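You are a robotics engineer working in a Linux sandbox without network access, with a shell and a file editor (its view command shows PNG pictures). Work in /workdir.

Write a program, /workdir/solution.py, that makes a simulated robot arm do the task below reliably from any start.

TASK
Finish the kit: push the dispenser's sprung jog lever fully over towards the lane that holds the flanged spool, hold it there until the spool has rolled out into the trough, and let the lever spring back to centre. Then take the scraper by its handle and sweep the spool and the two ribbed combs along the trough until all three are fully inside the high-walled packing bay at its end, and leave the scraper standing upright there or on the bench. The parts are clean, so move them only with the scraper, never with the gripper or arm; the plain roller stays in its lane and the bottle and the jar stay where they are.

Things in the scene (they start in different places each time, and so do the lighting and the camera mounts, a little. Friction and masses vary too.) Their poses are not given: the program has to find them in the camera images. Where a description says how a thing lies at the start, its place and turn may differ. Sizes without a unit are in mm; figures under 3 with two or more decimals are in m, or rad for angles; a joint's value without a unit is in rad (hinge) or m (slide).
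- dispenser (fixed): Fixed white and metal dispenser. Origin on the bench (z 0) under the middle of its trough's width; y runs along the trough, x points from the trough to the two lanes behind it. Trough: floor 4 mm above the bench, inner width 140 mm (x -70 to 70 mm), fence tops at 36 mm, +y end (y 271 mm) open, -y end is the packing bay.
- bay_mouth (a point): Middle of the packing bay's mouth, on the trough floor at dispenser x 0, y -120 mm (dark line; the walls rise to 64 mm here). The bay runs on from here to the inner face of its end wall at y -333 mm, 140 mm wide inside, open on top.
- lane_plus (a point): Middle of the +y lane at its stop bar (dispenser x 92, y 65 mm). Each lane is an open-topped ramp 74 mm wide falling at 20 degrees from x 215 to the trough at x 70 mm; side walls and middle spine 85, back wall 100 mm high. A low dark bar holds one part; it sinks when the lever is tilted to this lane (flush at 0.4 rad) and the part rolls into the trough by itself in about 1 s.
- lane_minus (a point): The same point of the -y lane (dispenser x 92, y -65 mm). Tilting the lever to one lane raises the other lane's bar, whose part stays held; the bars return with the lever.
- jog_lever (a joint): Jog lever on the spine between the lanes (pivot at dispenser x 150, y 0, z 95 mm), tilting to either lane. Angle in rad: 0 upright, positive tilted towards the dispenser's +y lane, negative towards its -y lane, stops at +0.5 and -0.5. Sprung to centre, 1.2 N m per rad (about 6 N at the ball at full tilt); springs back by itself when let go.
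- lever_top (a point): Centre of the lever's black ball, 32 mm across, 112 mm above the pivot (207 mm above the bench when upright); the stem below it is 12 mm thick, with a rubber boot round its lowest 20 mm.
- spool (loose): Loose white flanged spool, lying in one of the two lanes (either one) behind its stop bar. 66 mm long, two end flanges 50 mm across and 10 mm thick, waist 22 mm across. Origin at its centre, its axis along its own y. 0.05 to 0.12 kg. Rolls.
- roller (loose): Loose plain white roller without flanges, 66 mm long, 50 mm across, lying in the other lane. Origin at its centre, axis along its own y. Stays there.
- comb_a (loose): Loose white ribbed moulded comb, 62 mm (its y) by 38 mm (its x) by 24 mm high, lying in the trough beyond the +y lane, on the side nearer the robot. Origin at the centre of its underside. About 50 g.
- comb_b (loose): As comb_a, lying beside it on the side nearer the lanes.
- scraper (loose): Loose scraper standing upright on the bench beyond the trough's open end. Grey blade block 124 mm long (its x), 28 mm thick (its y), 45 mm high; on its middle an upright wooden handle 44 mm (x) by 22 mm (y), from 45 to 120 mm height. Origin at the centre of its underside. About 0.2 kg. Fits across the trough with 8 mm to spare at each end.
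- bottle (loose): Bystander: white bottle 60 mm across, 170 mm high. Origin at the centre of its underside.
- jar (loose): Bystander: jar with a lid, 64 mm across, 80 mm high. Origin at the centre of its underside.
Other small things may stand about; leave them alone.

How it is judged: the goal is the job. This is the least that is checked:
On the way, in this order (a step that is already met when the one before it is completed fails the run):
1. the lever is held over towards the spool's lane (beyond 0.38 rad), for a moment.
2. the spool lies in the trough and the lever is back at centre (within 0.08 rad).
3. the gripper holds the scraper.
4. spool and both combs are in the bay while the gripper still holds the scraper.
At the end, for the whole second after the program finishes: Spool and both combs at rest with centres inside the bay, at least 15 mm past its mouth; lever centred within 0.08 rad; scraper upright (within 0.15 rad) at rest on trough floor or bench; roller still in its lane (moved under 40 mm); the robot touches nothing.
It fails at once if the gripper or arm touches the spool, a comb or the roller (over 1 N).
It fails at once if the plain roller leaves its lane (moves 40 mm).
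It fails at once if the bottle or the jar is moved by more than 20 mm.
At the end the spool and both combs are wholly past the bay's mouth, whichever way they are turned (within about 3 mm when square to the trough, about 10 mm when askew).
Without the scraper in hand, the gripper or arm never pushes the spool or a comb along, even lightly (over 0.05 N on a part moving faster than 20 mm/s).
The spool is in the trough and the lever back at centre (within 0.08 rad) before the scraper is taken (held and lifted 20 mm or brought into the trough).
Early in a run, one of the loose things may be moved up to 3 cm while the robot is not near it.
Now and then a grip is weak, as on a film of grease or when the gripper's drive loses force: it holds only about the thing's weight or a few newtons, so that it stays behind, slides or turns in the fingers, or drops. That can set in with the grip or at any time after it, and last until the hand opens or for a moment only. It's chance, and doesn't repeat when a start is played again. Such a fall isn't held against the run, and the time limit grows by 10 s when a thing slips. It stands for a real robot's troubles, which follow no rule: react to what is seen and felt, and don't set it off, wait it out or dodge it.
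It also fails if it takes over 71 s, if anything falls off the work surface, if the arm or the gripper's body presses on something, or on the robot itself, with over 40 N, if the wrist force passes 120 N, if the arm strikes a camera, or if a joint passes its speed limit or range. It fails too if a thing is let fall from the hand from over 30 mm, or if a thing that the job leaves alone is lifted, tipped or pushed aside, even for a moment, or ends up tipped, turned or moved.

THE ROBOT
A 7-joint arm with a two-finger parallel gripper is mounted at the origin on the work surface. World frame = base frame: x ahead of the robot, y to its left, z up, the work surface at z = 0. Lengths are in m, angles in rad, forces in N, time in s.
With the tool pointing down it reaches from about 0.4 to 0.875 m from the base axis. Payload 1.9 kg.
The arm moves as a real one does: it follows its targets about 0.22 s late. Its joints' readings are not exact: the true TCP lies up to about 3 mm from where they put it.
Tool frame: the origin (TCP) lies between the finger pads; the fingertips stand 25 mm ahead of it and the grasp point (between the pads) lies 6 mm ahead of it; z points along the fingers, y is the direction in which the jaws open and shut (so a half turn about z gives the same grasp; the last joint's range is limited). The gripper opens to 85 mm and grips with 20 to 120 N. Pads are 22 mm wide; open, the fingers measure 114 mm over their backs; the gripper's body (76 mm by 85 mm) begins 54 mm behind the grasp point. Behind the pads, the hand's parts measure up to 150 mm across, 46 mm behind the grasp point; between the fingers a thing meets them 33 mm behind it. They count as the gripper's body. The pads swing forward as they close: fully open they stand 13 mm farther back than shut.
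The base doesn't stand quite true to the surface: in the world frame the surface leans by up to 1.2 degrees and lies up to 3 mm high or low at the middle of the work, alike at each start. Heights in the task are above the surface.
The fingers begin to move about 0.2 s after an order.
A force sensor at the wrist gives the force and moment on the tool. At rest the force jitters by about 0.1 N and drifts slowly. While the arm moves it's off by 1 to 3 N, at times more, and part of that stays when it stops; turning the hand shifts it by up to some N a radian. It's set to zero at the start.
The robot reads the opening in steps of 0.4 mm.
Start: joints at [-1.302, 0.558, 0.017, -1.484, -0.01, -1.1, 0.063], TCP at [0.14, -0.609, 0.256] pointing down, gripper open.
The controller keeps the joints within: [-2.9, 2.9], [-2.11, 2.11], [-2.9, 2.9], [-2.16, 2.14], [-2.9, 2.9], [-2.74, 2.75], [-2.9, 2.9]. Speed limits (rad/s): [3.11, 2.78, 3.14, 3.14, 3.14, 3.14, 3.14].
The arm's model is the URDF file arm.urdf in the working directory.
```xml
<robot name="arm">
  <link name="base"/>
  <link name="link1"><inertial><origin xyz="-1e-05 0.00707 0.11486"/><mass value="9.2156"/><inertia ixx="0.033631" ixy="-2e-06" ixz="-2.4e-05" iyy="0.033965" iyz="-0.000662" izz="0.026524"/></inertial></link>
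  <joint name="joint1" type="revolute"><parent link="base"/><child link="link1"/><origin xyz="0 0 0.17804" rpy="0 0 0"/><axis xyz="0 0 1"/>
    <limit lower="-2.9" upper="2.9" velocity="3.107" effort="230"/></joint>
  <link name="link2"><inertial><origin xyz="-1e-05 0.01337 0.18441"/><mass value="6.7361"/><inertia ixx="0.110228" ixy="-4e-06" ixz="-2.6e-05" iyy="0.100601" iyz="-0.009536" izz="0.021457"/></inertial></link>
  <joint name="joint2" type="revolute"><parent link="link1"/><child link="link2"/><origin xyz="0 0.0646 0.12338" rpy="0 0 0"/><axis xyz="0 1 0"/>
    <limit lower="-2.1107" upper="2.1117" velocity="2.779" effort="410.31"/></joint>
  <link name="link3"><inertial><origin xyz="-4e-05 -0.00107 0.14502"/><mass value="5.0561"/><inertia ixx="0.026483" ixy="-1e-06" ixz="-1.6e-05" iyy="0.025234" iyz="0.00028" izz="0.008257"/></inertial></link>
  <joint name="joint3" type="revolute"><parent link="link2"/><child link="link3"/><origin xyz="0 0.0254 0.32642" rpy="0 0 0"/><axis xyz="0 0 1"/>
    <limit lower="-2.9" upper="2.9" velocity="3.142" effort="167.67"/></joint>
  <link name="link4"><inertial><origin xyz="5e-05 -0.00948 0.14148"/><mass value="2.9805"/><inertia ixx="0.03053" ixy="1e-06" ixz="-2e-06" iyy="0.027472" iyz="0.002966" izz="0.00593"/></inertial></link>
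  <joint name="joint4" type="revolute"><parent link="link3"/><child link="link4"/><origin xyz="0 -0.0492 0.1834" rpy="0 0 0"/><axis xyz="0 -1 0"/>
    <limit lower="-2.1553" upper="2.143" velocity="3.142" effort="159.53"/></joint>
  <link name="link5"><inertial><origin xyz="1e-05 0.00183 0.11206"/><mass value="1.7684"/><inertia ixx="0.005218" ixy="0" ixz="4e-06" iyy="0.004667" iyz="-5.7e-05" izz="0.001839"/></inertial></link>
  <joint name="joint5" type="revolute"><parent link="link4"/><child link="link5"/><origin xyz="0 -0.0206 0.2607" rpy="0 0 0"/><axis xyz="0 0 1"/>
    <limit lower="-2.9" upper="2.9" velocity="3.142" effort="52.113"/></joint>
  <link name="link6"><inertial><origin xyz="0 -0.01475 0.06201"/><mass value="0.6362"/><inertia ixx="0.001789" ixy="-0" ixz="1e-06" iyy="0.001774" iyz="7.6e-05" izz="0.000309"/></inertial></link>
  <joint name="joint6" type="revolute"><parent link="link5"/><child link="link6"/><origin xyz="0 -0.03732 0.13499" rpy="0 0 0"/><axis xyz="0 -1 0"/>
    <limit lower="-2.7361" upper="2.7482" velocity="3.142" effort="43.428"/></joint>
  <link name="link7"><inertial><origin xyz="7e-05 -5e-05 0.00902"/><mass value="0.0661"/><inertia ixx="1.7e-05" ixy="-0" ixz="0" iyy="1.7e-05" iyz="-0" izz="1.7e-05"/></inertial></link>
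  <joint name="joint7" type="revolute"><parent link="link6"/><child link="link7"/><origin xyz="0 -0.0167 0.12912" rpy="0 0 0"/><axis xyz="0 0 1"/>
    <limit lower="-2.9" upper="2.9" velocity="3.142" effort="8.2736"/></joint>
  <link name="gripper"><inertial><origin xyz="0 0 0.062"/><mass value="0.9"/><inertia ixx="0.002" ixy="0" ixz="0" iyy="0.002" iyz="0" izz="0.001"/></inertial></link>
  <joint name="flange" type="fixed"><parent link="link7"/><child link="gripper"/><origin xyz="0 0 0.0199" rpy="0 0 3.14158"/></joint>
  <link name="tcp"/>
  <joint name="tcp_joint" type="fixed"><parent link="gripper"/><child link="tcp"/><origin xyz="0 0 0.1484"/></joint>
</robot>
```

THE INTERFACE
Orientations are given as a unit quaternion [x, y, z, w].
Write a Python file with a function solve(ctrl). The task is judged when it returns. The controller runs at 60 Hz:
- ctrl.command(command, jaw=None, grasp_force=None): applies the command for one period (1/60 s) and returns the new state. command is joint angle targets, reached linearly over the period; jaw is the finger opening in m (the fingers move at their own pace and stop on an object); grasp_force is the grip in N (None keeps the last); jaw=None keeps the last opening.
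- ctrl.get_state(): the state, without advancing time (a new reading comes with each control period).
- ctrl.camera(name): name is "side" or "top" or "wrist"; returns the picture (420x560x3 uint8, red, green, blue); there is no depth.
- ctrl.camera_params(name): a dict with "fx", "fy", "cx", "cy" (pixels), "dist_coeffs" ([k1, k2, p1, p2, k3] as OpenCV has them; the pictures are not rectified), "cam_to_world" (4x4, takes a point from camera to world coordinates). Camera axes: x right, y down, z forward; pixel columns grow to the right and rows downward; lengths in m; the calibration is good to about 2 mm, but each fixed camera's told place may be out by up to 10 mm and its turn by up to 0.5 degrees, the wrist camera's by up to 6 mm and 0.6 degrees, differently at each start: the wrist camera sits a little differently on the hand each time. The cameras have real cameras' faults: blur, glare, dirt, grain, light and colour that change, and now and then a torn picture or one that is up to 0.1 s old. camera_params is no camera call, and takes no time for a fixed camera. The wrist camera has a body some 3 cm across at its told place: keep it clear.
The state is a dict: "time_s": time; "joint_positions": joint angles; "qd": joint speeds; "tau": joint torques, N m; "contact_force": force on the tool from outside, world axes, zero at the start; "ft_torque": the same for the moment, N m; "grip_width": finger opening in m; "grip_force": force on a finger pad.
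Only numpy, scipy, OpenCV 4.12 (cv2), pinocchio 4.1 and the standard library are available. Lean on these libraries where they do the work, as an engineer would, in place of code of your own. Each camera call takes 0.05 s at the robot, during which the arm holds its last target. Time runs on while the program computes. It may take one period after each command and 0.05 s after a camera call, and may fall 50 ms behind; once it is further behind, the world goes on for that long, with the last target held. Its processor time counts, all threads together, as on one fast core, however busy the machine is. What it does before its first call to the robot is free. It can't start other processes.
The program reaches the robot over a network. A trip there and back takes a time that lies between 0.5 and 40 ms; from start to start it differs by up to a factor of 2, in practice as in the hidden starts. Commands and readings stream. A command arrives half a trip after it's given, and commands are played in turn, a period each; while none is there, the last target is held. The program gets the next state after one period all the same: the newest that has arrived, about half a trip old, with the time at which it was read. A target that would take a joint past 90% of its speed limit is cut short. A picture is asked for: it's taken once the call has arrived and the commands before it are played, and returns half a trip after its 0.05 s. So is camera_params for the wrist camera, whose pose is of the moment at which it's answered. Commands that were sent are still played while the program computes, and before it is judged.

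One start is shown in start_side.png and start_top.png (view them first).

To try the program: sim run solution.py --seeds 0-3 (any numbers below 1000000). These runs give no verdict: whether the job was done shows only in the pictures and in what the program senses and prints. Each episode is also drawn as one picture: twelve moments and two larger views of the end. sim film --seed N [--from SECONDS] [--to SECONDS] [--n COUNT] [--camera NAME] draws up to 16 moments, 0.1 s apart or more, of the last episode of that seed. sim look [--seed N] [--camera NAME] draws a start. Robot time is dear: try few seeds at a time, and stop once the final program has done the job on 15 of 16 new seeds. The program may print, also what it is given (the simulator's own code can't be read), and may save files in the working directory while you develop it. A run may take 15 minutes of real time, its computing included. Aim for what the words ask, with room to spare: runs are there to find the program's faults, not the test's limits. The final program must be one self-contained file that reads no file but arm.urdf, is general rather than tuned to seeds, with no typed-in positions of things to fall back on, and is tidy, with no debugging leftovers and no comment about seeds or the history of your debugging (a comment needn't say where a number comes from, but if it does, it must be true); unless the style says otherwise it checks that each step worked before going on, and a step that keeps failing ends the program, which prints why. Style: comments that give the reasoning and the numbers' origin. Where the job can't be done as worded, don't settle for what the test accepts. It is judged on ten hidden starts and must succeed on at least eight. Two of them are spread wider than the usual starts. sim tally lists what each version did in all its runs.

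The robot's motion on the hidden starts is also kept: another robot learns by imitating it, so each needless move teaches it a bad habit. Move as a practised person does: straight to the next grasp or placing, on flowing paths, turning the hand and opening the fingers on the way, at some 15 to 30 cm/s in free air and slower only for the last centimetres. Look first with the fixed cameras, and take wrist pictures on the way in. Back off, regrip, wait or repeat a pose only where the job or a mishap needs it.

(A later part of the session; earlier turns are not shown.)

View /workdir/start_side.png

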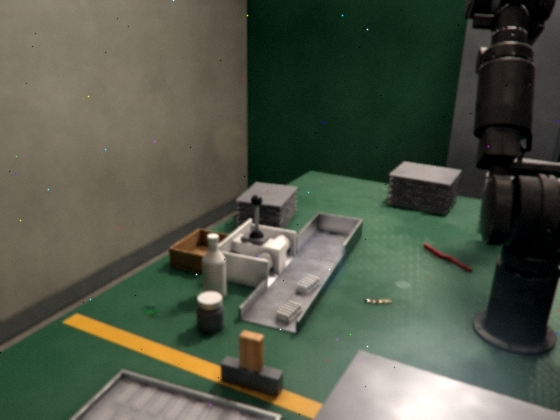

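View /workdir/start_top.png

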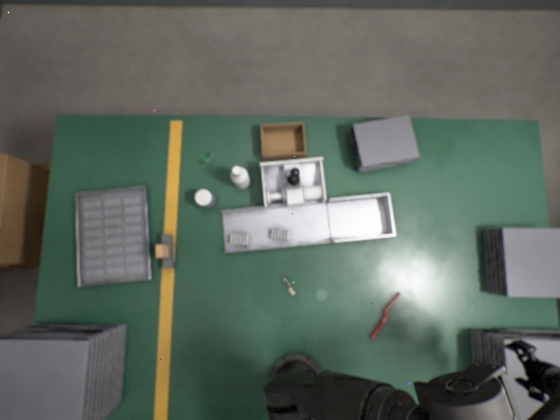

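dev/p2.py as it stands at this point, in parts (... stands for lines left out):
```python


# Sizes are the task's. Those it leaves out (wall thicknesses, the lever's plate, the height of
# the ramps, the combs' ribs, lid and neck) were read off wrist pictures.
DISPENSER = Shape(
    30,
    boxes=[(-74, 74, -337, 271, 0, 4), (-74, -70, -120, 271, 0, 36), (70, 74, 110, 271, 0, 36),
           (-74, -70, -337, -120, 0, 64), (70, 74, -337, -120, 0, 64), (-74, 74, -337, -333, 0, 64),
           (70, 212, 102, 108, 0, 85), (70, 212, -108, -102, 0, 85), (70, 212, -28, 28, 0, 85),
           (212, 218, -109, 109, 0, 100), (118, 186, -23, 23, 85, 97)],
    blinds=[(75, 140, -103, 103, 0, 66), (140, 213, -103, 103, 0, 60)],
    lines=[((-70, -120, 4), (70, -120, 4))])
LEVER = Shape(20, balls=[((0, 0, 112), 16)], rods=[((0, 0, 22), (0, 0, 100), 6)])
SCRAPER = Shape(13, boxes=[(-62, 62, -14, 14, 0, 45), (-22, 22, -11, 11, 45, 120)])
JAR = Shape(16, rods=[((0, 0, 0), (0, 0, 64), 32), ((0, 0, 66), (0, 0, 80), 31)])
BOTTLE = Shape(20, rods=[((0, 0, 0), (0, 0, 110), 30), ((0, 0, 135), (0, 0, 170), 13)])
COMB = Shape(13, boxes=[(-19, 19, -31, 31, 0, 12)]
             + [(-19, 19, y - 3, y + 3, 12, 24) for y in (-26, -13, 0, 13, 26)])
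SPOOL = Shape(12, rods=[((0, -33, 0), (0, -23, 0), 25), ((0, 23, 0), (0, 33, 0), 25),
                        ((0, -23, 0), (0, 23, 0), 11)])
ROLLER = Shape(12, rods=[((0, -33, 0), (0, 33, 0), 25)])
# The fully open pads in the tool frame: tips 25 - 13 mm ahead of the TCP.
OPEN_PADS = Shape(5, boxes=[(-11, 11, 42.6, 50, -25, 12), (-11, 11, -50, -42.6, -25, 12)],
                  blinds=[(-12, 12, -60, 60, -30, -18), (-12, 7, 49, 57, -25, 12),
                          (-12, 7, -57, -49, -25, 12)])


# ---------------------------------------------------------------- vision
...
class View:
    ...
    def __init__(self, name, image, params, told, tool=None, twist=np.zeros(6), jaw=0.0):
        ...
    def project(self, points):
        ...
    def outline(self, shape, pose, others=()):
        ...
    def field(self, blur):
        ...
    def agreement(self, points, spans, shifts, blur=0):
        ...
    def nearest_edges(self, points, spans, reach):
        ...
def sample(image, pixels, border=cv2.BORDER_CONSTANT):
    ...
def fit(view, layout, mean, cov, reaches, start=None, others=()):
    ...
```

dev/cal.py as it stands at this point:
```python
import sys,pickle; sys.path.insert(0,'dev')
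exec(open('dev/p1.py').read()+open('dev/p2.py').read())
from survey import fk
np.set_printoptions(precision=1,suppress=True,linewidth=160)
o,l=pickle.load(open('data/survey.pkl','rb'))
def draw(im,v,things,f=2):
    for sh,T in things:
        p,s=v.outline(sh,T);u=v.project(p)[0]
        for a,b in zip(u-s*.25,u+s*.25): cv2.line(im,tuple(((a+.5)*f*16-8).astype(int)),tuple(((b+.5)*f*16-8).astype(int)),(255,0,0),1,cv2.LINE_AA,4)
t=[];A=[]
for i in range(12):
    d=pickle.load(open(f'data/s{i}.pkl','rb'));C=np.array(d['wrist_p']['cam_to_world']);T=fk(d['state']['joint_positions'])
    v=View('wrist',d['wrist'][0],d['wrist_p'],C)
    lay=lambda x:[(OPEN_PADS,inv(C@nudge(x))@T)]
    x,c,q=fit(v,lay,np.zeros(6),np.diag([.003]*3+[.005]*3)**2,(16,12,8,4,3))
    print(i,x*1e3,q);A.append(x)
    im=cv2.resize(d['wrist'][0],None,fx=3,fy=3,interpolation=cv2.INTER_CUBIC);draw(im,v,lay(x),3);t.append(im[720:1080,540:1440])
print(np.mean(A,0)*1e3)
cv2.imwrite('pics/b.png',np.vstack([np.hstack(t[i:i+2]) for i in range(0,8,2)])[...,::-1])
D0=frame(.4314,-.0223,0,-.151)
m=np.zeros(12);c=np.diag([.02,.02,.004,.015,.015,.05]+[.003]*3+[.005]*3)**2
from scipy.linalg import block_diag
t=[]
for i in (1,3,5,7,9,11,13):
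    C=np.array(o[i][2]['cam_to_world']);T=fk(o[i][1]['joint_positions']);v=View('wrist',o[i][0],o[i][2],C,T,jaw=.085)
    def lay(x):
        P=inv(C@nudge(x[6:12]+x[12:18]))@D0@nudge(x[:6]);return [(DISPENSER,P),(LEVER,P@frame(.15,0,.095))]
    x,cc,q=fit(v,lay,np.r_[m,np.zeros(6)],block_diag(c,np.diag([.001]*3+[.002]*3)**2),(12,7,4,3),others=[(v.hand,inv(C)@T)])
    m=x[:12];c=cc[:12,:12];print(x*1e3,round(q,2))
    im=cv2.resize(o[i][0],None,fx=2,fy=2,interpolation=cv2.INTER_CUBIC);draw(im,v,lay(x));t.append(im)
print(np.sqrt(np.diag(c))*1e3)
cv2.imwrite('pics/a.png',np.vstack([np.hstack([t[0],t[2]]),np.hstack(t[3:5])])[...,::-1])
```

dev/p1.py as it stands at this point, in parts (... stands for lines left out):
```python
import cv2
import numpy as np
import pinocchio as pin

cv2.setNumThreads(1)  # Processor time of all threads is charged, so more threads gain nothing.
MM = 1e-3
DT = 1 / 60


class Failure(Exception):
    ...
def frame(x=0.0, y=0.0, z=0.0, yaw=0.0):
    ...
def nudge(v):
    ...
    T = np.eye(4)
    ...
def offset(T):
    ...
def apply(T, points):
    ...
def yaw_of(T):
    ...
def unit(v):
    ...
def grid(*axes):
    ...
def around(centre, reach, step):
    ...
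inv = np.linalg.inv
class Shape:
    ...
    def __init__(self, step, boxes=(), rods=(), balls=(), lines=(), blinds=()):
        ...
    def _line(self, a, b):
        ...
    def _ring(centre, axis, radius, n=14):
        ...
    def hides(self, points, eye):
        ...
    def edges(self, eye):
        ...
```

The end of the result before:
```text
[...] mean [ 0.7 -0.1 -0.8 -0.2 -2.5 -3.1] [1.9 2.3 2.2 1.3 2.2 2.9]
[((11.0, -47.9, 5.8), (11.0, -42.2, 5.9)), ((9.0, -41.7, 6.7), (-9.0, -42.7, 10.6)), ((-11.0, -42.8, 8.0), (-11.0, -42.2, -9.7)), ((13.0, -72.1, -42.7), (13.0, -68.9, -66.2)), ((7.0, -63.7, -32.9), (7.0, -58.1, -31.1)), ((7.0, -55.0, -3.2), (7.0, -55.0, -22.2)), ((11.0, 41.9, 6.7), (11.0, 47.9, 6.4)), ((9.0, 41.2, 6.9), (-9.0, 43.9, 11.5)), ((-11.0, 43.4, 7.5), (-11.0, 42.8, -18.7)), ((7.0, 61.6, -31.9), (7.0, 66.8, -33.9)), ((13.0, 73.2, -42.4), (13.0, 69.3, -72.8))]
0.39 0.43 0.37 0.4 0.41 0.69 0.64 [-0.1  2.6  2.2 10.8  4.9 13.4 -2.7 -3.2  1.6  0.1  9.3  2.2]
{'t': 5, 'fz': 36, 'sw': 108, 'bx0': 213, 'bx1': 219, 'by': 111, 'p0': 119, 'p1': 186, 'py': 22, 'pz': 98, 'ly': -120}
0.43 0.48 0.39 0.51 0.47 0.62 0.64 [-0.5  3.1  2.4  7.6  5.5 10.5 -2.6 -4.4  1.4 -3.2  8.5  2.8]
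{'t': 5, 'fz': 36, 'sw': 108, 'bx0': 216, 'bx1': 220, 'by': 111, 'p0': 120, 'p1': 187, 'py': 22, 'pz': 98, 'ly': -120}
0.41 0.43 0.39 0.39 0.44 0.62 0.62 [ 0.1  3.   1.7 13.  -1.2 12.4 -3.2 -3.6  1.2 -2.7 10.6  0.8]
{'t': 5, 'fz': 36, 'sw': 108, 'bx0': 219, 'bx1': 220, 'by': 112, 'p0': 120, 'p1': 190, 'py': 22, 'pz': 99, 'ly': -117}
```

```bash
cd /workdir; python - <<'E'
s=open('dev/p2.py').read()
a=s.index('DISPENSER = ');b=s.index('LEVER =')
s=s[:a]+'''DISPENSER = Shape(
    30,
    boxes=[(-75, 75, -338, 271, 0, 4), (-75, -70, -120, 271, 0, 36), (70, 75, 108, 271, 0, 36),
           (-75, -70, -338, -120, 0, 64), (70, 75, -338, -120, 0, 64), (-75, 75, -338, -333, 0, 64),
           (70, 213, 102, 108, 0, 85), (70, 213, -108, -102, 0, 85), (70, 213, -28, 28, 0, 85),
           (213, 219, -111, 111, 0, 100), (119, 186, -22, 22, 85, 98)],
    blinds=[(78, 214, -103, 103, 0, 64)],  # The ramps and whatever lies on them.
    lines=[((-70, -120, 4), (70, -120, 4))])
'''+s[b:]
a=s.index('# The fully open');b=s.index('\n\n# ------',a)
s=s[:a]+'''# Outline of the fully open fingers in the tool frame, traced from a wrist picture and centred on
# the mean of a dozen camera mountings. Where it shows in the picture tells how the camera sits.
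OPEN_FINGERS = Shape(4, lines=[
    ((11, -48.5, 5.8), (11, -42.8, 5.9)), ((11, 41.1, 6.7), (11, 47.1, 6.4)),
    ((9, -42.3, 6.7), (-9, -43.3, 10.6)), ((9, 40.4, 6.9), (-9, 43.1, 11.5)),
    ((-11, -43.4, 8.0), (-11, -42.8, -9.7)), ((-11, 42.6, 7.5), (-11, 42.0, -18.7)),
    ((7, -64.3, -32.9), (7, -58.7, -31.1)), ((7, 60.8, -31.9), (7, 66.0, -33.9)),
    ((13, -72.7, -42.7), (13, -69.5, -66.2)), ((13, 72.4, -42.4), (13, 68.5, -72.8)),
    ((7, -55.6, -3.2), (7, -55.6, -22.2))])

# Dispenser frame, from the task.
FLOOR = 4 * MM
OPEN_END, MOUTH, BAY_END = 271 * MM, -120 * MM, -333 * MM
PIVOT = np.array([150, 0, 95]) * MM
LEVER_LENGTH, BALL_RADIUS, LEVER_STOP = 112 * MM, 16 * MM, 0.5
BLADE = np.array([62, 14]) * MM  # Half length and half thickness.


def lever_pose(angle):
    return nudge([*PIVOT, -angle, 0, 0])


def lane_pose(side):
    """Centre of a 50 mm part that rests on the ramp against the stop bar."""
    return frame(108 * MM, side * 65 * MM, 44 * MM)
'''+s[b:]
open('dev/p2.py','w').write(s)
E
cat > dev/p3.py <<'E'


def search(views, shape, xs, ys, yaws, z=0.0):
    """Agreement, averaged over the views, for a shape standing at each (x, y, yaw) of a grid."""
    places = grid(xs, ys, [z])
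    step = max(np.ptp(xs) / max(len(xs) - 1, 1), MM)
    scores = np.zeros((len(places), len(yaws)))
    for view in views:
        distance = np.linalg.norm(apply(view.pose, places.mean(0)))
        blur = min(round(0.4 * step * view.params["fx"] / distance), 2)
        # The outline changes little within a tile, so it is worked out once for each.
        counts = np.ceil(np.ptp(places, axis=0) / (0.3 * distance))
        tiles = ((places - places.min(0)) / (np.ptp(places, axis=0) + 1e-6) * counts).astype(int)
        tiles = tiles[:, 0] * 100 + tiles[:, 1]
        for tile in np.unique(tiles):
            here = tiles == tile
            centre = places[here].mean(0)
            shifts = (places[here] - centre) @ view.pose[:3, :3].T
            for k, yaw in enumerate(yaws):
                outline = view.outline(shape, view.pose @ frame(*centre, yaw))
                scores[here, k] += view.agreement(*outline, shifts, blur)
    return grid(xs, ys, yaws), scores.ravel() / len(views)


def best_places(views, shape, xs, ys, yaws, z=0.0, count=3):
    """The best few separate places of a grid, each refined, as (agreement, (x, y, yaw))."""
    places, scores = search(views, shape, xs, ys, yaws, z)
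    step, turn = xs[1] - xs[0], np.ptp(yaws[:2])
    found = []
    for _ in range(count):
        x, y, yaw = places[scores.argmax()]
        scores[np.hypot(*(places[:, :2] - [x, y]).T) < 38 * MM] = -1  # The narrowest part's width.
        near, fine = search(views, shape, around(x, step, step / 4), around(y, step, step / 4),
                            around(yaw, turn / 3, turn / 3) if turn else yaws, z)
        found.append((fine.max(), near[fine.argmax()]))
    return sorted(found, key=lambda item: -item[0])


def half_turn(count):
    return (np.arange(count) / count - 0.5) * np.pi


class Scene:
    """What is known of the dispenser's pose, the cameras' errors and the standing scraper.

    One Kalman filter holds them all. Loose things are located in the dispenser's frame, whose
    z = 0 is the bench, so that the bench's lean and most of the cameras' errors drop out.
    """

    BENCH, SCRAPER = slice(0, 6), slice(24, 27)
    CAMERA = {"top": slice(6, 12), "side": slice(12, 18), "wrist": slice(18, 24)}

    def __init__(self, top, side, wrist):
        # Standard deviations are about half of the limits that the task gives.
        bench = [0.03, 0.03, 0.003, 0.01, 0.01, 0.1]
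        fixed, on_hand = [0.005] * 3 + [0.0045] * 3, [0.003] * 3 + [0.005] * 3
        self.mean, self.cov = np.zeros(27), np.diag(bench + 2 * fixed + on_hand + [1] * 3) ** 2
        self.origin = np.eye(4)
        self.lane_votes = []
        self._find_dispenser(top, side)
        self.calibrate_wrist(wrist)

    @property
    def bench(self):
        """The dispenser's frame in the world."""
        return self.origin @ nudge(self.mean[self.BENCH])

    @property
    def scraper(self):
        return self.mean[self.SCRAPER].copy()

    def _find_dispenser(self, top, side):
        # It stands ahead of the robot and within its reach, with the lanes on the far side.
        top.pose, side.pose = inv(top.told), inv(side.told)
        found = best_places([top], DISPENSER, np.arange(0.34, 0.8, 0.012), around(0, 0.3, 0.015),
                            around(0, 0.72, 0.06), count=1)
        x, y, yaw = found[0][1]
        self.origin = frame(x, y, 0, yaw)
        shares = [self.register(view, lever=0) for view in (top, side)]
        if max(shares) < 0.35:
            raise Failure("the dispenser is not seen by the fixed cameras")
        self.vote_on_lane(top)

    def tool_in(self, view, x=None):
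        """Pose of the tool in the wrist camera's frame."""
        x = self.mean if x is None else x
        return inv(view.told @ nudge(x[self.CAMERA["wrist"]])) @ view.tool

    def calibrate_wrist(self, view):
        shifts = grid(around(0, 0.008, MM), around(0, 0.008, MM), around(0, 0.006, 0.002))
        scores = view.agreement(*view.outline(OPEN_FINGERS, self.tool_in(view)), shifts, 1)
        start = self.mean.copy()
        start[self.CAMERA["wrist"]][:3] -= shifts[scores.argmax()]
        mean, cov, share = fit(view, lambda x: [(OPEN_FINGERS, self.tool_in(view, x))],
                               self.mean, self.cov, (4, 3), start)
        if share < 0.5:
            raise Failure("the wrist camera does not show the fingers")
        self.mean, self.cov = mean, cov

    def expect_scraper(self, place):
        """Start the scraper's estimate afresh from a search result."""
        s = self.SCRAPER
        self.mean[s], self.cov[s], self.cov[:, s] = place, 0, 0
        self.cov[s, s] = np.diag([0.01, 0.01, 0.15]) ** 2

    def register(self, view, lever=None, scraper=False):
        """Set view.pose, the dispenser in the camera's frame, and learn from a view that fits.

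        The lever (at the given angle) and the standing scraper take part if asked for.
        """
        def dispenser_in(x):
            camera = view.told @ nudge(x[self.CAMERA[view.name]] + x[27:33] - x[33] * view.twist)
            return inv(camera) @ self.origin @ nudge(x[self.BENCH])

        def layout(x):
            pose = dispenser_in(x)
            things = [(DISPENSER, pose)]
            if lever is not None:
                things.append((LEVER, pose @ lever_pose(lever)))
            if scraper:
                things.append((SCRAPER, pose @ standing(x[self.SCRAPER])))
            return things

        # Seven more unknowns belong to this picture alone: the arm's error there, and its age.
        mean = np.r_[self.mean, np.zeros(7)]
        cov = block_diag(self.cov, np.diag([0.0012] * 3 + [0.002] * 3 + [0.05]) ** 2)
        hand = [] if view.tool is None else [(view.hand, self.tool_in(view))]
        # Start the fit from the best of the likely ages, or of a fixed camera's likely shifts.
        start = mean.copy()
        if hand:
            ages = np.arange(-0.02, 0.13, 0.02)
            points, spans = view.outline(DISPENSER, dispenser_in(mean), hand)
            start[33] = ages[np.argmax([
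                view.agreement(apply(nudge(age * view.twist), points), spans, np.zeros((1, 3)), 2)
                - 0.1 * abs(age) for age in ages])]
        else:
            shifts = grid(around(0, 0.03, 0.002), around(0, 0.03, 0.002), [0])
            scores = view.agreement(*view.outline(DISPENSER, dispenser_in(mean)), shifts, 1)
            start[self.CAMERA[view.name]][:3] -= shifts[scores.argmax()]
        x, cov, share = fit(view, layout, mean, cov, (9, 5, 3) if hand else (3, 2), start, hand)
        if share > 0.3:
            self.mean, self.cov, mean = x[:27], cov[:27, :27], x
        view.pose = dispenser_in(mean)
        return share

    def vote_on_lane(self, view):
        """Weigh which lane has the spool; positive votes are for the +y lane.

        Where the roller shows a smooth white back, the spool shows its waist between the dark stop
        bar and its own shadow on the ramp: far more contrast.
        """
        eye = inv(view.pose)[:3, 3]
        contrast = []
        for side in (1, -1):
            centre = lane_pose(side)[:3, 3]
            facing = np.arctan2(*(eye - centre)[[0, 2]])
            angle, y = grid(facing + np.linspace(-0.9, 0.9, 19), np.linspace(-0.018, 0.018, 9)).T
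            points = centre + np.stack([0.025 * np.sin(angle), y, 0.025 * np.cos(angle)], 1)
            pixels, seen = view.project(apply(view.pose, points))
            seen = (seen & ~LANE_SCREENS.hides(points, eye)).reshape(19, 9).all(0)
            if seen.sum() < 5:
                return
            profile = sample(view.image, pixels.reshape(19, 9, 2))[:, seen].mean((1, 2)) + 5
            contrast.append(np.log(profile.max() / profile.min()))
        self.lane_votes.append(contrast[0] - contrast[1])


# What may stand between a camera and the parts in the lanes, with some mm to spare.
LANE_SCREENS = Shape(1, balls=[((150, 0, 207), 22)], blinds=[
    (70, 219, -31, 31, 0, 87), (116, 189, -26, 26, 0, 112), (140, 160, -10, 10, 0, 200),
    (70, 219, 99, 108, 0, 87), (70, 219, -108, -99, 0, 87)])


def standing(place):
    """Pose of the scraper standing at (x, y, yaw), on the trough's floor or on the bench."""
    return frame(place[0], place[1], FLOOR * in_trough(place), place[2])


def in_trough(place):
    return abs(place[0]) < 0.04 and place[1] < OPEN_END
E
sed -i 's/^import pinocchio as pin/import pinocchio as pin\nfrom scipy.linalg import block_diag/' dev/p1.py
cat > dev/t1.py <<'E'
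exec(''.join(open(f'dev/{n}.py').read() for n in('p1','p2','p3','common')))
import time
t=[]
for i in range(12):
    d=pickle.load(open(f'data/s{i}.pkl','rb'));t0=time.process_time()
    V=[View(n,d[n][0],d[n+'_p'],np.array(d[n+'_p']['cam_to_world']),fk(d['state']['joint_positions']) if n=='wrist' else None) for n in('top','side','wrist')]
    S=Scene(*V);t1=time.process_time();V=V[:2]
    print(i,'----++'[0:0],'----+++-++-+'[i],np.round(S.lane_votes,2).tolist(),offset(S.bench)*1e3,[round(float(S.register(v,0)),2) for v in V],round(t1-t0,2));t1=time.process_time()
    R={}
    for n,sh,xs,ys,yw,z in(('scr',SCRAPER,np.arange(-.3,.25,.008),np.arange(.28,.7,.008),half_turn(12),0),('jar',JAR,np.arange(-.3,.4,.008),np.arange(.1,.7,.008),[0],0),('bot',BOTTLE,np.arange(-.3,.4,.008),np.arange(.1,.7,.008),[0],0),('comb',COMB,around(0,.052,.004),np.arange(.06,.28,.004),half_turn(12),FLOOR)):
        r=best_places(V,sh,xs,ys,yw,z);R[n]=(sh,r,z);print('   ',n,[(round(float(a),2),(b*1e3).round().astype(int).tolist()) for a,b in r],round(time.process_time()-t1,2));t1=time.process_time()
    for v,y0 in zip(V,(100,190)):
        im=zoom(v.image,2);draw(im,v,[(DISPENSER,v.pose)]+[(sh,v.pose@frame(p[0],p[1],z,p[2])) for sh,r,z in R.values() for _,p in r[:1+(sh is COMB)]]);t.append(im[y0*2:y0*2+420,260:880])
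mont(t[:12],3,'a');mont(t[12:],3,'b')
E
OMP_NUM_THREADS=1 OPENBLAS_NUM_THREADS=1 python dev/t1.py
```

```text
0  - [-0.6399999856948853] [ 427.9  -15.2   -0.5    1.9    0.9 -153.4] [0.47, 0.63] 0.73
    scr [(0.43, [-108, 446, 785]), (0.24, [-296, 592, -1396]), (0.23, [-292, 558, -1396])] 0.34
    jar [(0.63, [154, 356, 0]), (0.5, [248, 256, 0]), (0.37, [294, 208, 0])] 0.05
    bot [(0.66, [250, 258, 0]), (0.55, [154, 354, 0]), (0.3, [194, 310, 0])] 0.06
    comb [(0.41, [-50, 86, -1571]), (0.4, [-38, 190, -1571]), (0.39, [0, 88, -1484])] 0.14
1  - [-0.4399999976158142] [556.7  35.8   0.3   4.7  -0.8 132.9] [0.55, 0.56] 0.68
    scr [(0.47, [-164, 650, -1571]), (0.45, [36, 400, -436]), (0.31, [46, 438, -175])] 0.32
    jar [(0.56, [134, 320, 0]), (0.45, [148, 176, 0]), (0.37, [-26, 136, 0])] 0.06
    bot [(0.65, [152, 172, 0]), (0.42, [126, 316, 0]), (0.38, [178, 124, 0])] 0.06
    comb [(0.4, [-47, 140, -1658]), (0.31, [-49, 244, -1658]), (0.29, [25, 56, 1396])] 0.18
2  - [-0.44999998807907104] [ 524.  -158.3   -0.     4.3   -0.4 -131.2] [0.62, 0.63] 0.64
    scr [(0.44, [-220, 552, -87]), (0.31, [130, 400, -785]), (0.3, [148, 378, -785])] 0.3
    jar [(0.6, [24, 490, 0]), (0.44, [120, 396, 0]), (0.32, [166, 340, 0])] 0.05
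    bot [(0.68, [118, 396, 0]), (0.41, [24, 486, 0]), (0.25, [8, 428, 0])] 0.04
    comb [(0.35, [16, 191, -1222]), (0.32, [-50, 64, -1571]), (0.31, [-8, 248, 349])] 0.13
3  - [-0.3499999940395355] [ 494.9 -191.4    0.9   -1.1   -0.7   20. ] [0.59, 0.51] 0.62
    scr [(0.53, [-16, 606, -873]), (0.35, [240, 406, -1047]), (0.31, [242, 356, -960])] 0.32
    jar [(0.61, [140, 480, 0]), (0.42, [96, 434, 0]), (0.27, [252, 372, 0])] 0.06
    bot [(0.53, [252, 372, 0]), (0.42, [140, 478, 0]), (0.31, [96, 434, 0])] 0.05
    comb [(0.46, [32, 194, 1222]), (0.42, [-53, 156, -1571]), (0.31, [24, 247, 87])] 0.16
4  + [-0.25999999046325684] [ 545.6    2.    -0.6    2.1    0.2 -133.8] [0.53, 0.52] 0.66
    scr [(0.47, [-104, 340, -87]), (0.26, [-266, 630, -1309]), (0.24, [-298, 656, -1396])] 0.37
    jar [(0.66, [50, 338, 0]), (0.45, [134, 192, 0]), (0.38, [98, 134, 0])] 0.04
    bot [(0.63, [136, 190, 0]), (0.47, [52, 336, 0]), (0.29, [208, 154, 0])] 0.05
    comb [(0.28, [-13, 80, -1222]), (0.27, [-45, 102, -1571]), (0.27, [-48, 229, -1484])] 0.1
5  + [0.5099999904632568] [ 535.4 -113.9    0.2    0.2   -1.7  -79.7] [0.61, 0.6] 0.61
    scr [(0.66, [-2, 382, -960]), (0.45, [18, 352, -960]), (0.32, [156, 282, -960])] 0.28
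    jar [(0.57, [36, 488, 0]), (0.57, [144, 326, 0]), (0.32, [186, 272, 0])] 0.05
    bot [(0.72, [148, 324, 0]), (0.45, [36, 480, 0]), (0.28, [-26, 164, 0])] 0.05
    comb [(0.35, [-56, 104, 1222]), (0.34, [-26, 160, -1571]), (0.33, [50, 219, -1658])] 0.14
6  + [0.10999999940395355] [461.7 -29.2   0.6   0.6  -1.4 -34.3] [0.51, 0.46] 0.64
    scr [(0.41, [-142, 392, -785]), (0.24, [196, 670, -1484]), (0.22, [-134, 490, 0])] 0.32
    jar [(0.58, [190, 340, 0]), (0.46, [282, 176, 0]), (0.3, [96, 136, 0])] 0.05
    bot [(0.67, [280, 176, 0]), (0.33, [182, 330, 0]), (0.23, [246, 224, 0])] 0.05
    comb [(0.32, [49, 182, -1571]), (0.29, [-52, 190, -1571]), (0.29, [-26, 86, -1658])] 0.14
7  - [-0.5899999737739563] [538.1 -48.2  -0.1   2.5  -1.6 -82. ] [0.62, 0.5] 0.73
    scr [(0.63, [-150, 412, 87]), (0.52, [-276, 698, -1571]), (0.3, [-202, 408, 87])] 0.36
    jar [(0.75, [68, 370, 0]), (0.42, [186, 244, 0]), (0.37, [-22, 144, 0])] 0.04
    bot [(0.63, [184, 242, 0]), (0.5, [66, 368, 0]), (0.31, [-10, 142, 0])] 0.04
    comb [(0.42, [38, 56, -1658]), (0.42, [26, 156, -1658]), (0.37, [-36, 151, -1658])] 0.14
8  + [0.3199999928474426] [ 497.7 -104.3    0.6    2.1   -0.1   99.7] [0.49, 0.46] 0.68
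    scr [(0.55, [0, 456, 698]), (0.27, [-12, 290, 0]), (0.26, [192, 318, 0])] 0.29
    jar [(0.73, [174, 414, 0]), (0.53, [212, 268, 0]), (0.36, [12, 204, 0])] 0.05
    bot [(0.72, [212, 266, 0]), (0.48, [174, 416, 0]), (0.43, [12, 206, 0])] 0.05
    comb [(0.36, [55, 210, -1571]), (0.35, [-56, 75, -1658]), (0.32, [-44, 196, -1484])] 0.17
9  + [0.5] [479.9 -39.4  -1.    5.6   2.7  97.8] [0.5, 0.63] 0.68
    scr [(0.47, [76, 440, 960]), (0.24, [130, 400, -1222]), (0.18, [48, 396, 1047])] 0.31
    jar [(0.5, [150, 344, 0]), (0.44, [276, 204, 0]), (0.34, [306, 150, 0])] 0.05
    bot [(0.69, [280, 206, 0]), (0.44, [148, 342, 0]), (0.24, [124, 394, 0])] 0.05
    comb [(0.3, [-39, 255, 175]), (0.24, [-51, 89, -1571]), (0.24, [-51, 202, -1484])] 0.14
10  - [-0.5299999713897705] [ 449.1 -159.9   -0.3    3.3    0.2 -112. ] [0.54, 0.56] 0.66
    scr [(0.53, [68, 498, -1571]), (0.28, [252, 276, -698]), (0.24, [188, 402, 436])] 0.3
    jar [(0.61, [146, 484, 0]), (0.5, [192, 350, 0]), (0.34, [232, 302, 0])] 0.05
    bot [(0.71, [192, 350, 0]), (0.48, [142, 482, 0]), (0.25, [76, 452, 0])] 0.05
    comb [(0.32, [-44, 142, -1484]), (0.3, [-56, 88, 1309]), (0.26, [54, 241, -1571])] 0.15
11  + [0.18000000715255737] [ 489.9  -36.     0.6    1.7   -2.2 -114.8] [0.39, 0.41] 0.59
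    scr [(0.37, [-112, 318, 524]), (0.22, [226, 274, 436]), (0.18, [-150, 298, 524])] 0.29
    jar [(0.54, [124, 346, 0]), (0.46, [194, 206, 0]), (0.27, [170, 140, 0])] 0.05
    bot [(0.66, [194, 204, 0]), (0.37, [124, 346, 0]), (0.21, [-104, 188, 0])] 0.05
    comb [(0.22, [-46, 195, 349]), (0.2, [-52, 108, -1484]), (0.18, [-50, 236, -1222])] 0.15
```

View /workdir/pics/a.png

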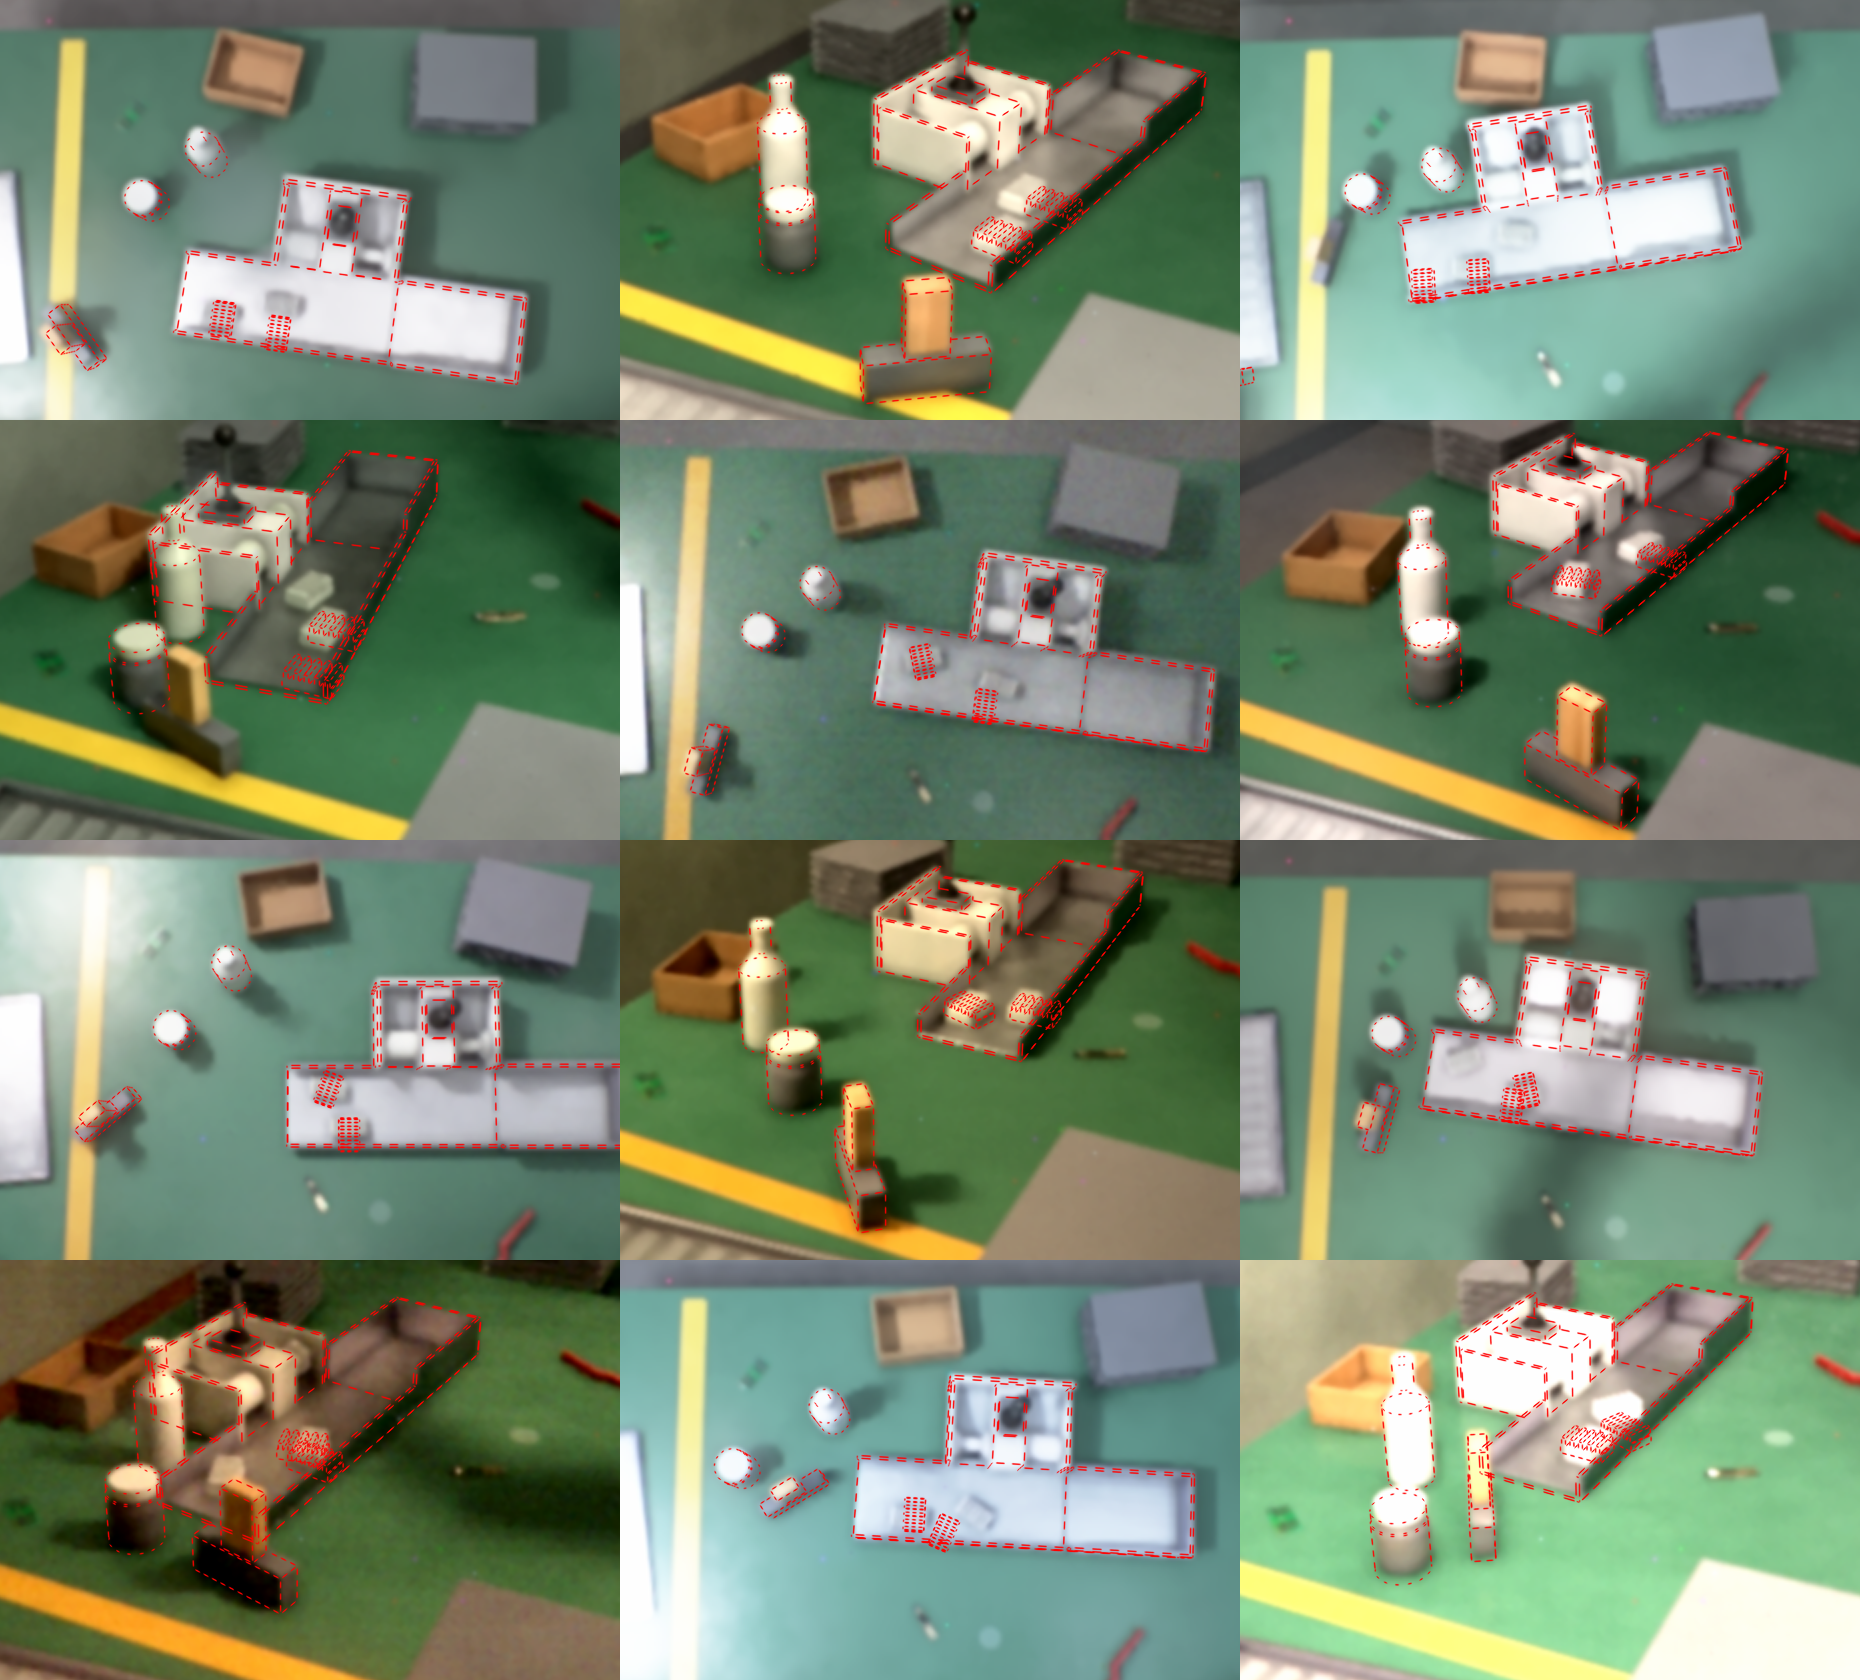

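```bash
cd /workdir; python - <<'E'
s=open('dev/p2.py').read()
s=s.replace("(-75, 75, -338, 271, 0, 4)","(-70, 70, -333, 271, 0, 4)")
open('dev/p2.py','w').write(s)
s=open('dev/p3.py').read()
s=s.replace('''                scores[here, k] += view.agreement(*outline, shifts, blur)
''','''                scores[here, k] += view.agreement(*outline, shifts, blur)
        if shape is SCRAPER:
            scores += 0.3 * woodiness(view, places)[:, None]
''').replace('''def best_places''','''def woodiness(view, places):
    """How orange (0 to 1) it is where the handle would be; trays have box edges too, but grey."""
    pixels, seen = view.project(apply(view.pose, places[:, None] + grid([0], [0], [0.07, 0.09, 0.11])))
    red, green, blue = np.moveaxis(sample(view.image, pixels), -1, 0)
    warmth = np.minimum(red - blue, 3 * (red - green)) / (red + 10)
    return (seen * np.clip(warmth / 0.25, 0, 1)).mean(1)


def best_places''')
open('dev/p3.py','w').write(s)
E
cat > dev/p4.py <<'E'


# ---------------------------------------------------------------- motion
# The hand always points straight down at the bench, so its pose is (x, y, z, yaw) in the
# dispenser's frame. At yaw 0 the jaws open along the trough and the camera is on the lanes' side.

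DOWN = np.diag([1.0, -1, -1, 1])
FAST, NEAR = 0.28, 0.10  # m/s in free air, and for the last centimetres.
TURN_RATE = 1.2  # rad/s, well under half of the last joint's limit.
ACCELERATION = 1.0  # m/s^2
SETTLE = 0.4  # s: the arm's 0.22 s of lag and most of its tail.


def timing(waypoints, speeds):
    """Time straight legs with rounded corners: the duration, and the legs' progress at a time."""
    legs = np.diff(waypoints, axis=0)
    times = np.maximum(np.linalg.norm(legs[:, :3], axis=1) / speeds, abs(legs[:, 3]) / TURN_RATE)
    times = np.maximum(times, 0.1)
    for _ in range(6):
        # A turn counts like the travel of a point 0.15 m off the axis.
        velocity = np.pad(legs * [1, 1, 1, 0.15] / times[:, None], ((1, 1), (0, 0)))
        change = np.linalg.norm(np.diff(velocity, axis=0), axis=1)
        blends = np.maximum(1.5 * change / ACCELERATION, 0.15)  # A smoothstep peaks at 1.5 x mean.
        times = np.maximum(times, (times + (blends[:-1] + blends[1:]) / 2) / 2)
    corners = blends[0] / 2 + np.r_[0, np.cumsum(times)]

    def progress(t):
        u = np.clip((t - corners) / blends + 0.5, 0, 1)
        ramps = np.where(u < 1, blends * (u ** 3 - u ** 4 / 2), t - corners)
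        return -np.diff(ramps) / times

    return corners[-1] + blends[-1] / 2, progress


class Robot:
    """Arm, gripper and cameras."""

    def __init__(self, ctrl):
        self.model = pin.buildModelFromUrdf("arm.urdf")
        self.data, self.tcp = self.model.createData(), self.model.getFrameId("tcp")
        self.ctrl, self.state = ctrl, ctrl.get_state()
        self.q = np.array(self.state["joint_positions"])
        self.params = {name: ctrl.camera_params(name) for name in ("top", "side", "wrist")}
        self.mount = inv(self.fk(self.q)) @ np.array(self.params["wrist"]["cam_to_world"])
        self.forces = deque([np.zeros(3)], maxlen=4)
        self.scene = self.bench = self.pose = self.jaw = None
        self._advance, self._owed = None, 0

    def work_in(self, scene):
        """From here on poses are in the dispenser's frame; the hand starts from where it is."""
        tool = self.fk(self.q)
        local = inv(scene.bench) @ tool
        self.scene, self.pose = scene, np.r_[local[:3, 3], yaw_of(local)]
        self.bench = tool @ inv(frame(*self.pose) @ DOWN)

    def fk(self, q):
        pin.framesForwardKinematics(self.model, self.data, np.asarray(q))
        return self.data.oMf[self.tcp].homogeneous.copy()

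    @property
    def time(self):
        return self.state["time_s"]

    @property
    def measured(self):
        local = inv(self.bench) @ self.fk(self.state["joint_positions"])
        return np.r_[local[:3, 3], yaw_of(local)]

    @property
    def force(self):
        """Force on the tool in the dispenser's axes, smoothed a little."""
        return np.mean(self.forces, 0) @ self.bench[:3, :3]

    def send(self, pose):
        """Command a hand pose for one period."""
        # Glide over to the newest estimate of the dispenser, so that no picture causes a jerk.
        self.bench = self.bench @ nudge(0.08 * offset(inv(self.bench) @ self.scene.bench))
        self.pose = np.array(pose)
        goal = self.bench @ frame(*pose) @ DOWN
        q = self.q.copy()
        for _ in range(3):
            now = self.fk(q)
            error = np.r_[goal[:3, 3] - now[:3, 3], pin.log3(goal[:3, :3] @ now[:3, :3].T)]
            J = pin.computeFrameJacobian(self.model, self.data, q, self.tcp, pin.LOCAL_WORLD_ALIGNED)
            J[:, 2] = 0  # The spare joint stays put, which keeps the elbow up.
            q += J.T @ np.linalg.solve(J @ J.T + 1e-4 * np.eye(6), error)
        room = np.minimum(q - self.model.lowerPositionLimit, self.model.upperPositionLimit - q)
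        if np.linalg.norm(error) > 0.005 or room.min() < 0.03:
            raise Failure("the next pose is out of the arm's reach")
        self.q = q
        self.state = self.ctrl.command(q, jaw=self.jaw, grasp_force=GRIP_FORCE)
        self.forces.append(self.state["contact_force"])

    def wait(self, seconds):
        for _ in range(round(seconds / DT)):
            self.send(self.pose)

    def halt(self):
        """Take back the part of a move that the lagging arm has not made yet."""
        start, here = self.pose, self.measured
        for share in np.linspace(0, 1, 4)[1:]:
            self.send(start + share * (here - start))

    def follow(self, plan, speeds):
        """Move through waypoints, yielding after each period how many legs are done (a float).

        plan is a list of poses, or a function that gives them from the newest estimates; the path
        then bends smoothly as these improve.
        """
        waypoints = np.array([self.pose, *(plan() if callable(plan) else plan)], float)
        duration, progress = timing(waypoints, np.array(speeds))
        clock = 0.0

        def advance(periods):
            nonlocal clock
            clock += periods * DT
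            if callable(plan):
                waypoints[1:] += 0.15 * (np.array(plan()) - waypoints[1:])
            self.send(waypoints[0] + progress(clock) @ np.diff(waypoints, axis=0))

        self._advance, self._owed = advance, 0
        try:
            while clock < duration:
                advance(2 if self._owed > 0 else 1)
                self._owed -= 1
                yield progress(clock).sum()
        finally:
            self._advance = None

    def move(self, plan, speeds):
        for _ in self.follow(plan, speeds):
            pass

    def look(self, name):
        """Take a picture, on the move if need be."""
        if self._advance:
            # The target stands still for four periods or more. Going at double pace for two before
            # and two after lets the arm's lag smooth that over.
            self._advance(2)
            self._advance(2)
            self._owed = 2
        before = self.ctrl.get_state()
        image = self.ctrl.camera(name)
        after = self.state = self.ctrl.get_state()
        params = self.params[name]
        if name != "wrist":
            return View(name, image, params, np.array(params["cam_to_world"]))
        first, last = self.fk(before["joint_positions"]), self.fk(after["joint_positions"])
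        span = max(after["time_s"] - before["time_s"], 0.05)
        # The picture is taken at the beginning of the camera's 0.05 s.
        tool = last @ nudge(offset(inv(last) @ first) * 0.05 / span)
        twist = offset(inv(first @ self.mount) @ last @ self.mount) / span
        return View(name, image, params, tool @ self.mount, tool, twist, after["grip_width"])
E
cat > dev/p5.py <<'E'


GRIP_FORCE=60
def solve(ctrl):
    R=Robot(ctrl);V=[R.look(n) for n in('top','side','wrist')];S=Scene(*V);R.work_in(S);print('go',R.time)
    def at(a,side,gap=0):
        b=apply(lever_pose(a*side),[0,0,LEVER_LENGTH]);return np.array([b[0],b[1]+side*(.0426-BALL_RADIUS-gap),b[2]-.002,0])
    marks=[.66,.76,.86,1.3]
    for s in R.follow([(.15,0,.275,0),(.15,0,.205,0)],[FAST,NEAR]):
        if marks and s>marks[0]:
            marks.pop(0);v=R.look('wrist');print(round(S.register(v,0),2),R.time,offset(S.bench).round(4));S.vote_on_lane(v)
    print(S.lane_votes);side=np.sign(sum(S.lane_votes[1:]));f0=R.force
    for s in R.follow([at(0,side),at(.25,side),at(.46,side),at(.54,side)],[NEAR,.08,.08,.012]):
        if -side*(R.force-f0)[1]>9: R.halt();print('stop',s);break
    fixed=[R.look('top'),R.look('side')]
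    for v,u in zip(fixed,V): S.register(u,0);v.pose=u.pose
    r=best_places(fixed,SCRAPER,np.arange(-.3,.25,.008),np.arange(.28,.7,.008),half_turn(12));print(r,R.time);S.expect_scraper(r[0][1])
    for k in range(3): R.look('wrist');R.look('side');R.wait(.15)
    def plan():
        x,y,a=S.scraper
        return [at(.25,side),at(0,side,.006),at(0,side,.012)+[0,0,.06,0],(x,y,.2,a),(x,y,.108,a)]
    marks=[3.0,3.3,3.6,3.85,4.2,4.7]
    for s in R.follow(plan,[NEAR,NEAR,.2,FAST,NEAR]):
        if s>3.3:R.jaw=.055
        if marks and s>marks[0]:
            marks.pop(0);v=R.look('wrist');print(round(S.register(v,0,s>3.5),2),R.time,offset(S.bench).round(4),S.scraper.round(4))
    R.wait(.15);R.jaw=0;R.wait(.8);R.look('wrist');R.look('side');R.look('top');print(R.state)
    p=R.pose;h=.108
    marks=[1,1.5,2,2.5,3,3.5,4.2,4.4,4.6,4.8,5.2]
    f0=R.force
    for s in R.follow([p+[0,0,.022,0],(0,.32,h+.022,0),(0,.29,h+.01,0),(0,.25,h+.01,0),(0,-.08,h+.01,0),(0,-.122,h+.009,0)],[NEAR,.2,.08,.06,.1,.04]):
        if np.linalg.norm(R.force-f0)>15: R.halt();print('jam',s);break
        if marks and s>marks[0]: marks.pop(0);R.look('wrist')
    R.wait(.3);R.look('wrist');R.look('side');R.look('top')
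    R.move([R.pose-[0,0,.007,0]],[.015]);R.wait(.4);R.jaw=.055;R.wait(.5);R.move([R.pose+[0,0,.07,0]],[.15]);R.wait(.3);R.look('wrist');R.look('side');R.look('top')
E
cat > dev/rec.py <<'E'


import pickle as _pk, time as _tm
class _Rec:
    def __init__(s,c): s.c=c; s.log=[]
    def _k(s,n,r,*a): s.log.append((n,a,r)); return r
    def command(s,q,jaw=None,grasp_force=None): return s._k('command',s.c.command(q,jaw=jaw,grasp_force=grasp_force),np.array(q),jaw)
    def get_state(s): return s._k('state',s.c.get_state())
    def camera(s,n): return s._k('camera',s.c.camera(n),n)
    def camera_params(s,n): return s._k('params',s.c.camera_params(n),n)
_solve=solve; _views=[]; _tr=[]; _look=Robot.look; _send=Robot.send
def _l(s,n):
    v=_look(s,n); v.t=s.time; v.jaw=s.state['grip_width']; v.raw=[x for x in s.ctrl.log[-3:] if x[0]=='camera'][-1][2]; _views.append(v); return v
def _s(s,p):
    _send(s,p); _tr.append(np.r_[s.time,s.pose,s.measured,s.force,s.state['grip_width'],s.state['grip_force'],np.array(s.state['ft_torque'])@s.bench[:3,:3]]); _Rec.scene=s.scene
Robot.look=_l; Robot.send=_s
def solve(ctrl):
    r=_Rec(ctrl); k='%08d'%(abs(ctrl.camera_params('top')['cam_to_world'][0][3])*1e8%1e8); print('KEY',k)
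    try: _solve(r)
    finally:
        print('end at %.1f'%ctrl.get_state()['time_s']); sc=getattr(_Rec,'scene',None)
        _pk.dump(dict(views=[{a:getattr(v,a,None) for a in('name','raw','params','told','tool','twist','jaw','t','pose')} for v in _views],tr=np.array(_tr),scene=sc and (sc.mean,sc.cov,sc.origin)),open('/workdir/data/rec_%s.pkl'%k,'wb'))
E
cat > dev/run.sh <<'E'
cd /workdir; cat dev/p[1-5].py > solution.py; cat solution.py dev/rec.py $2 > dev/recorded.py
sim run dev/recorded.py --seeds $1 > dev/last.log; cat dev/last.log >> dev/all.log
awk '/^seed [0-9]+:/{s=$2;sub(":","",s)} /KEY/{print "mv data/rec_"$2".pkl data/r"s".pkl"}' dev/last.log | sh; grep -v KEY dev/last.log
E
cat >> dev/common.py <<'E'
def load(i):
    d=pickle.load(open(f'data/r{i}.pkl','rb'));V=[]
    for a in d['views']:
        v=View(a['name'],a['raw'],a['params'],a['told'],a['tool'],a['twist'],a['jaw']);v.t=a['t'];v.raw=a['raw'];v.pose=a['pose'];v.jaw=a['jaw'];V.append(v)
    S=Scene.__new__(Scene);S.mean,S.cov,S.origin=d['scene'];S.lane_votes=[]
    return V,S,d['tr']
def label(im,s): im=im.copy();cv2.putText(im,s,(5,20),0,.7,(255,0,255),2);return im
def trace(tr,a,b,n=3):
    for r in tr[(tr[:,0]>a)&(tr[:,0]<b)][::n]: print('%.2f'%r[0],r[1:5]*1e3,r[5:9]*1e3,r[9:12],'%.1f %.1f'%(r[12]*1e3,r[13]),r[14:].round(2)*100)
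E
time sh dev/run.sh 0
```

```text
seed 0: stopped at 0.02 s: the program stopped with an error, or used up its computing time (0.02 s)
  peaks (forces smoothed over 0.04 s; joint_speed as a share of its limit): {'wrist_N': 0.01, 'joint_speed': 0.0}
  printed:
    Traceback (most recent call last):
      File "/workdir/dev/recorded.py", line 707, in solve
        try: _solve(r)
             ~~~~~~^^^
      File "/workdir/dev/recorded.py", line 658, in solve
        R=Robot(ctrl);V=[R.look(n) for n in('top','side','wrist')];S=Scene(*V);R.work_in(S);print('go',R.time)
      File "/workdir/dev/recorded.py", line 545, in __init__
        self.forces = deque([np.zeros(3)], maxlen=4)
                      ^^^^^
    NameError: name 'deque' is not defined
    end at 0.0
1 run

real	0m2.077s
user	0m0.064s
sys	0m0.020s
```

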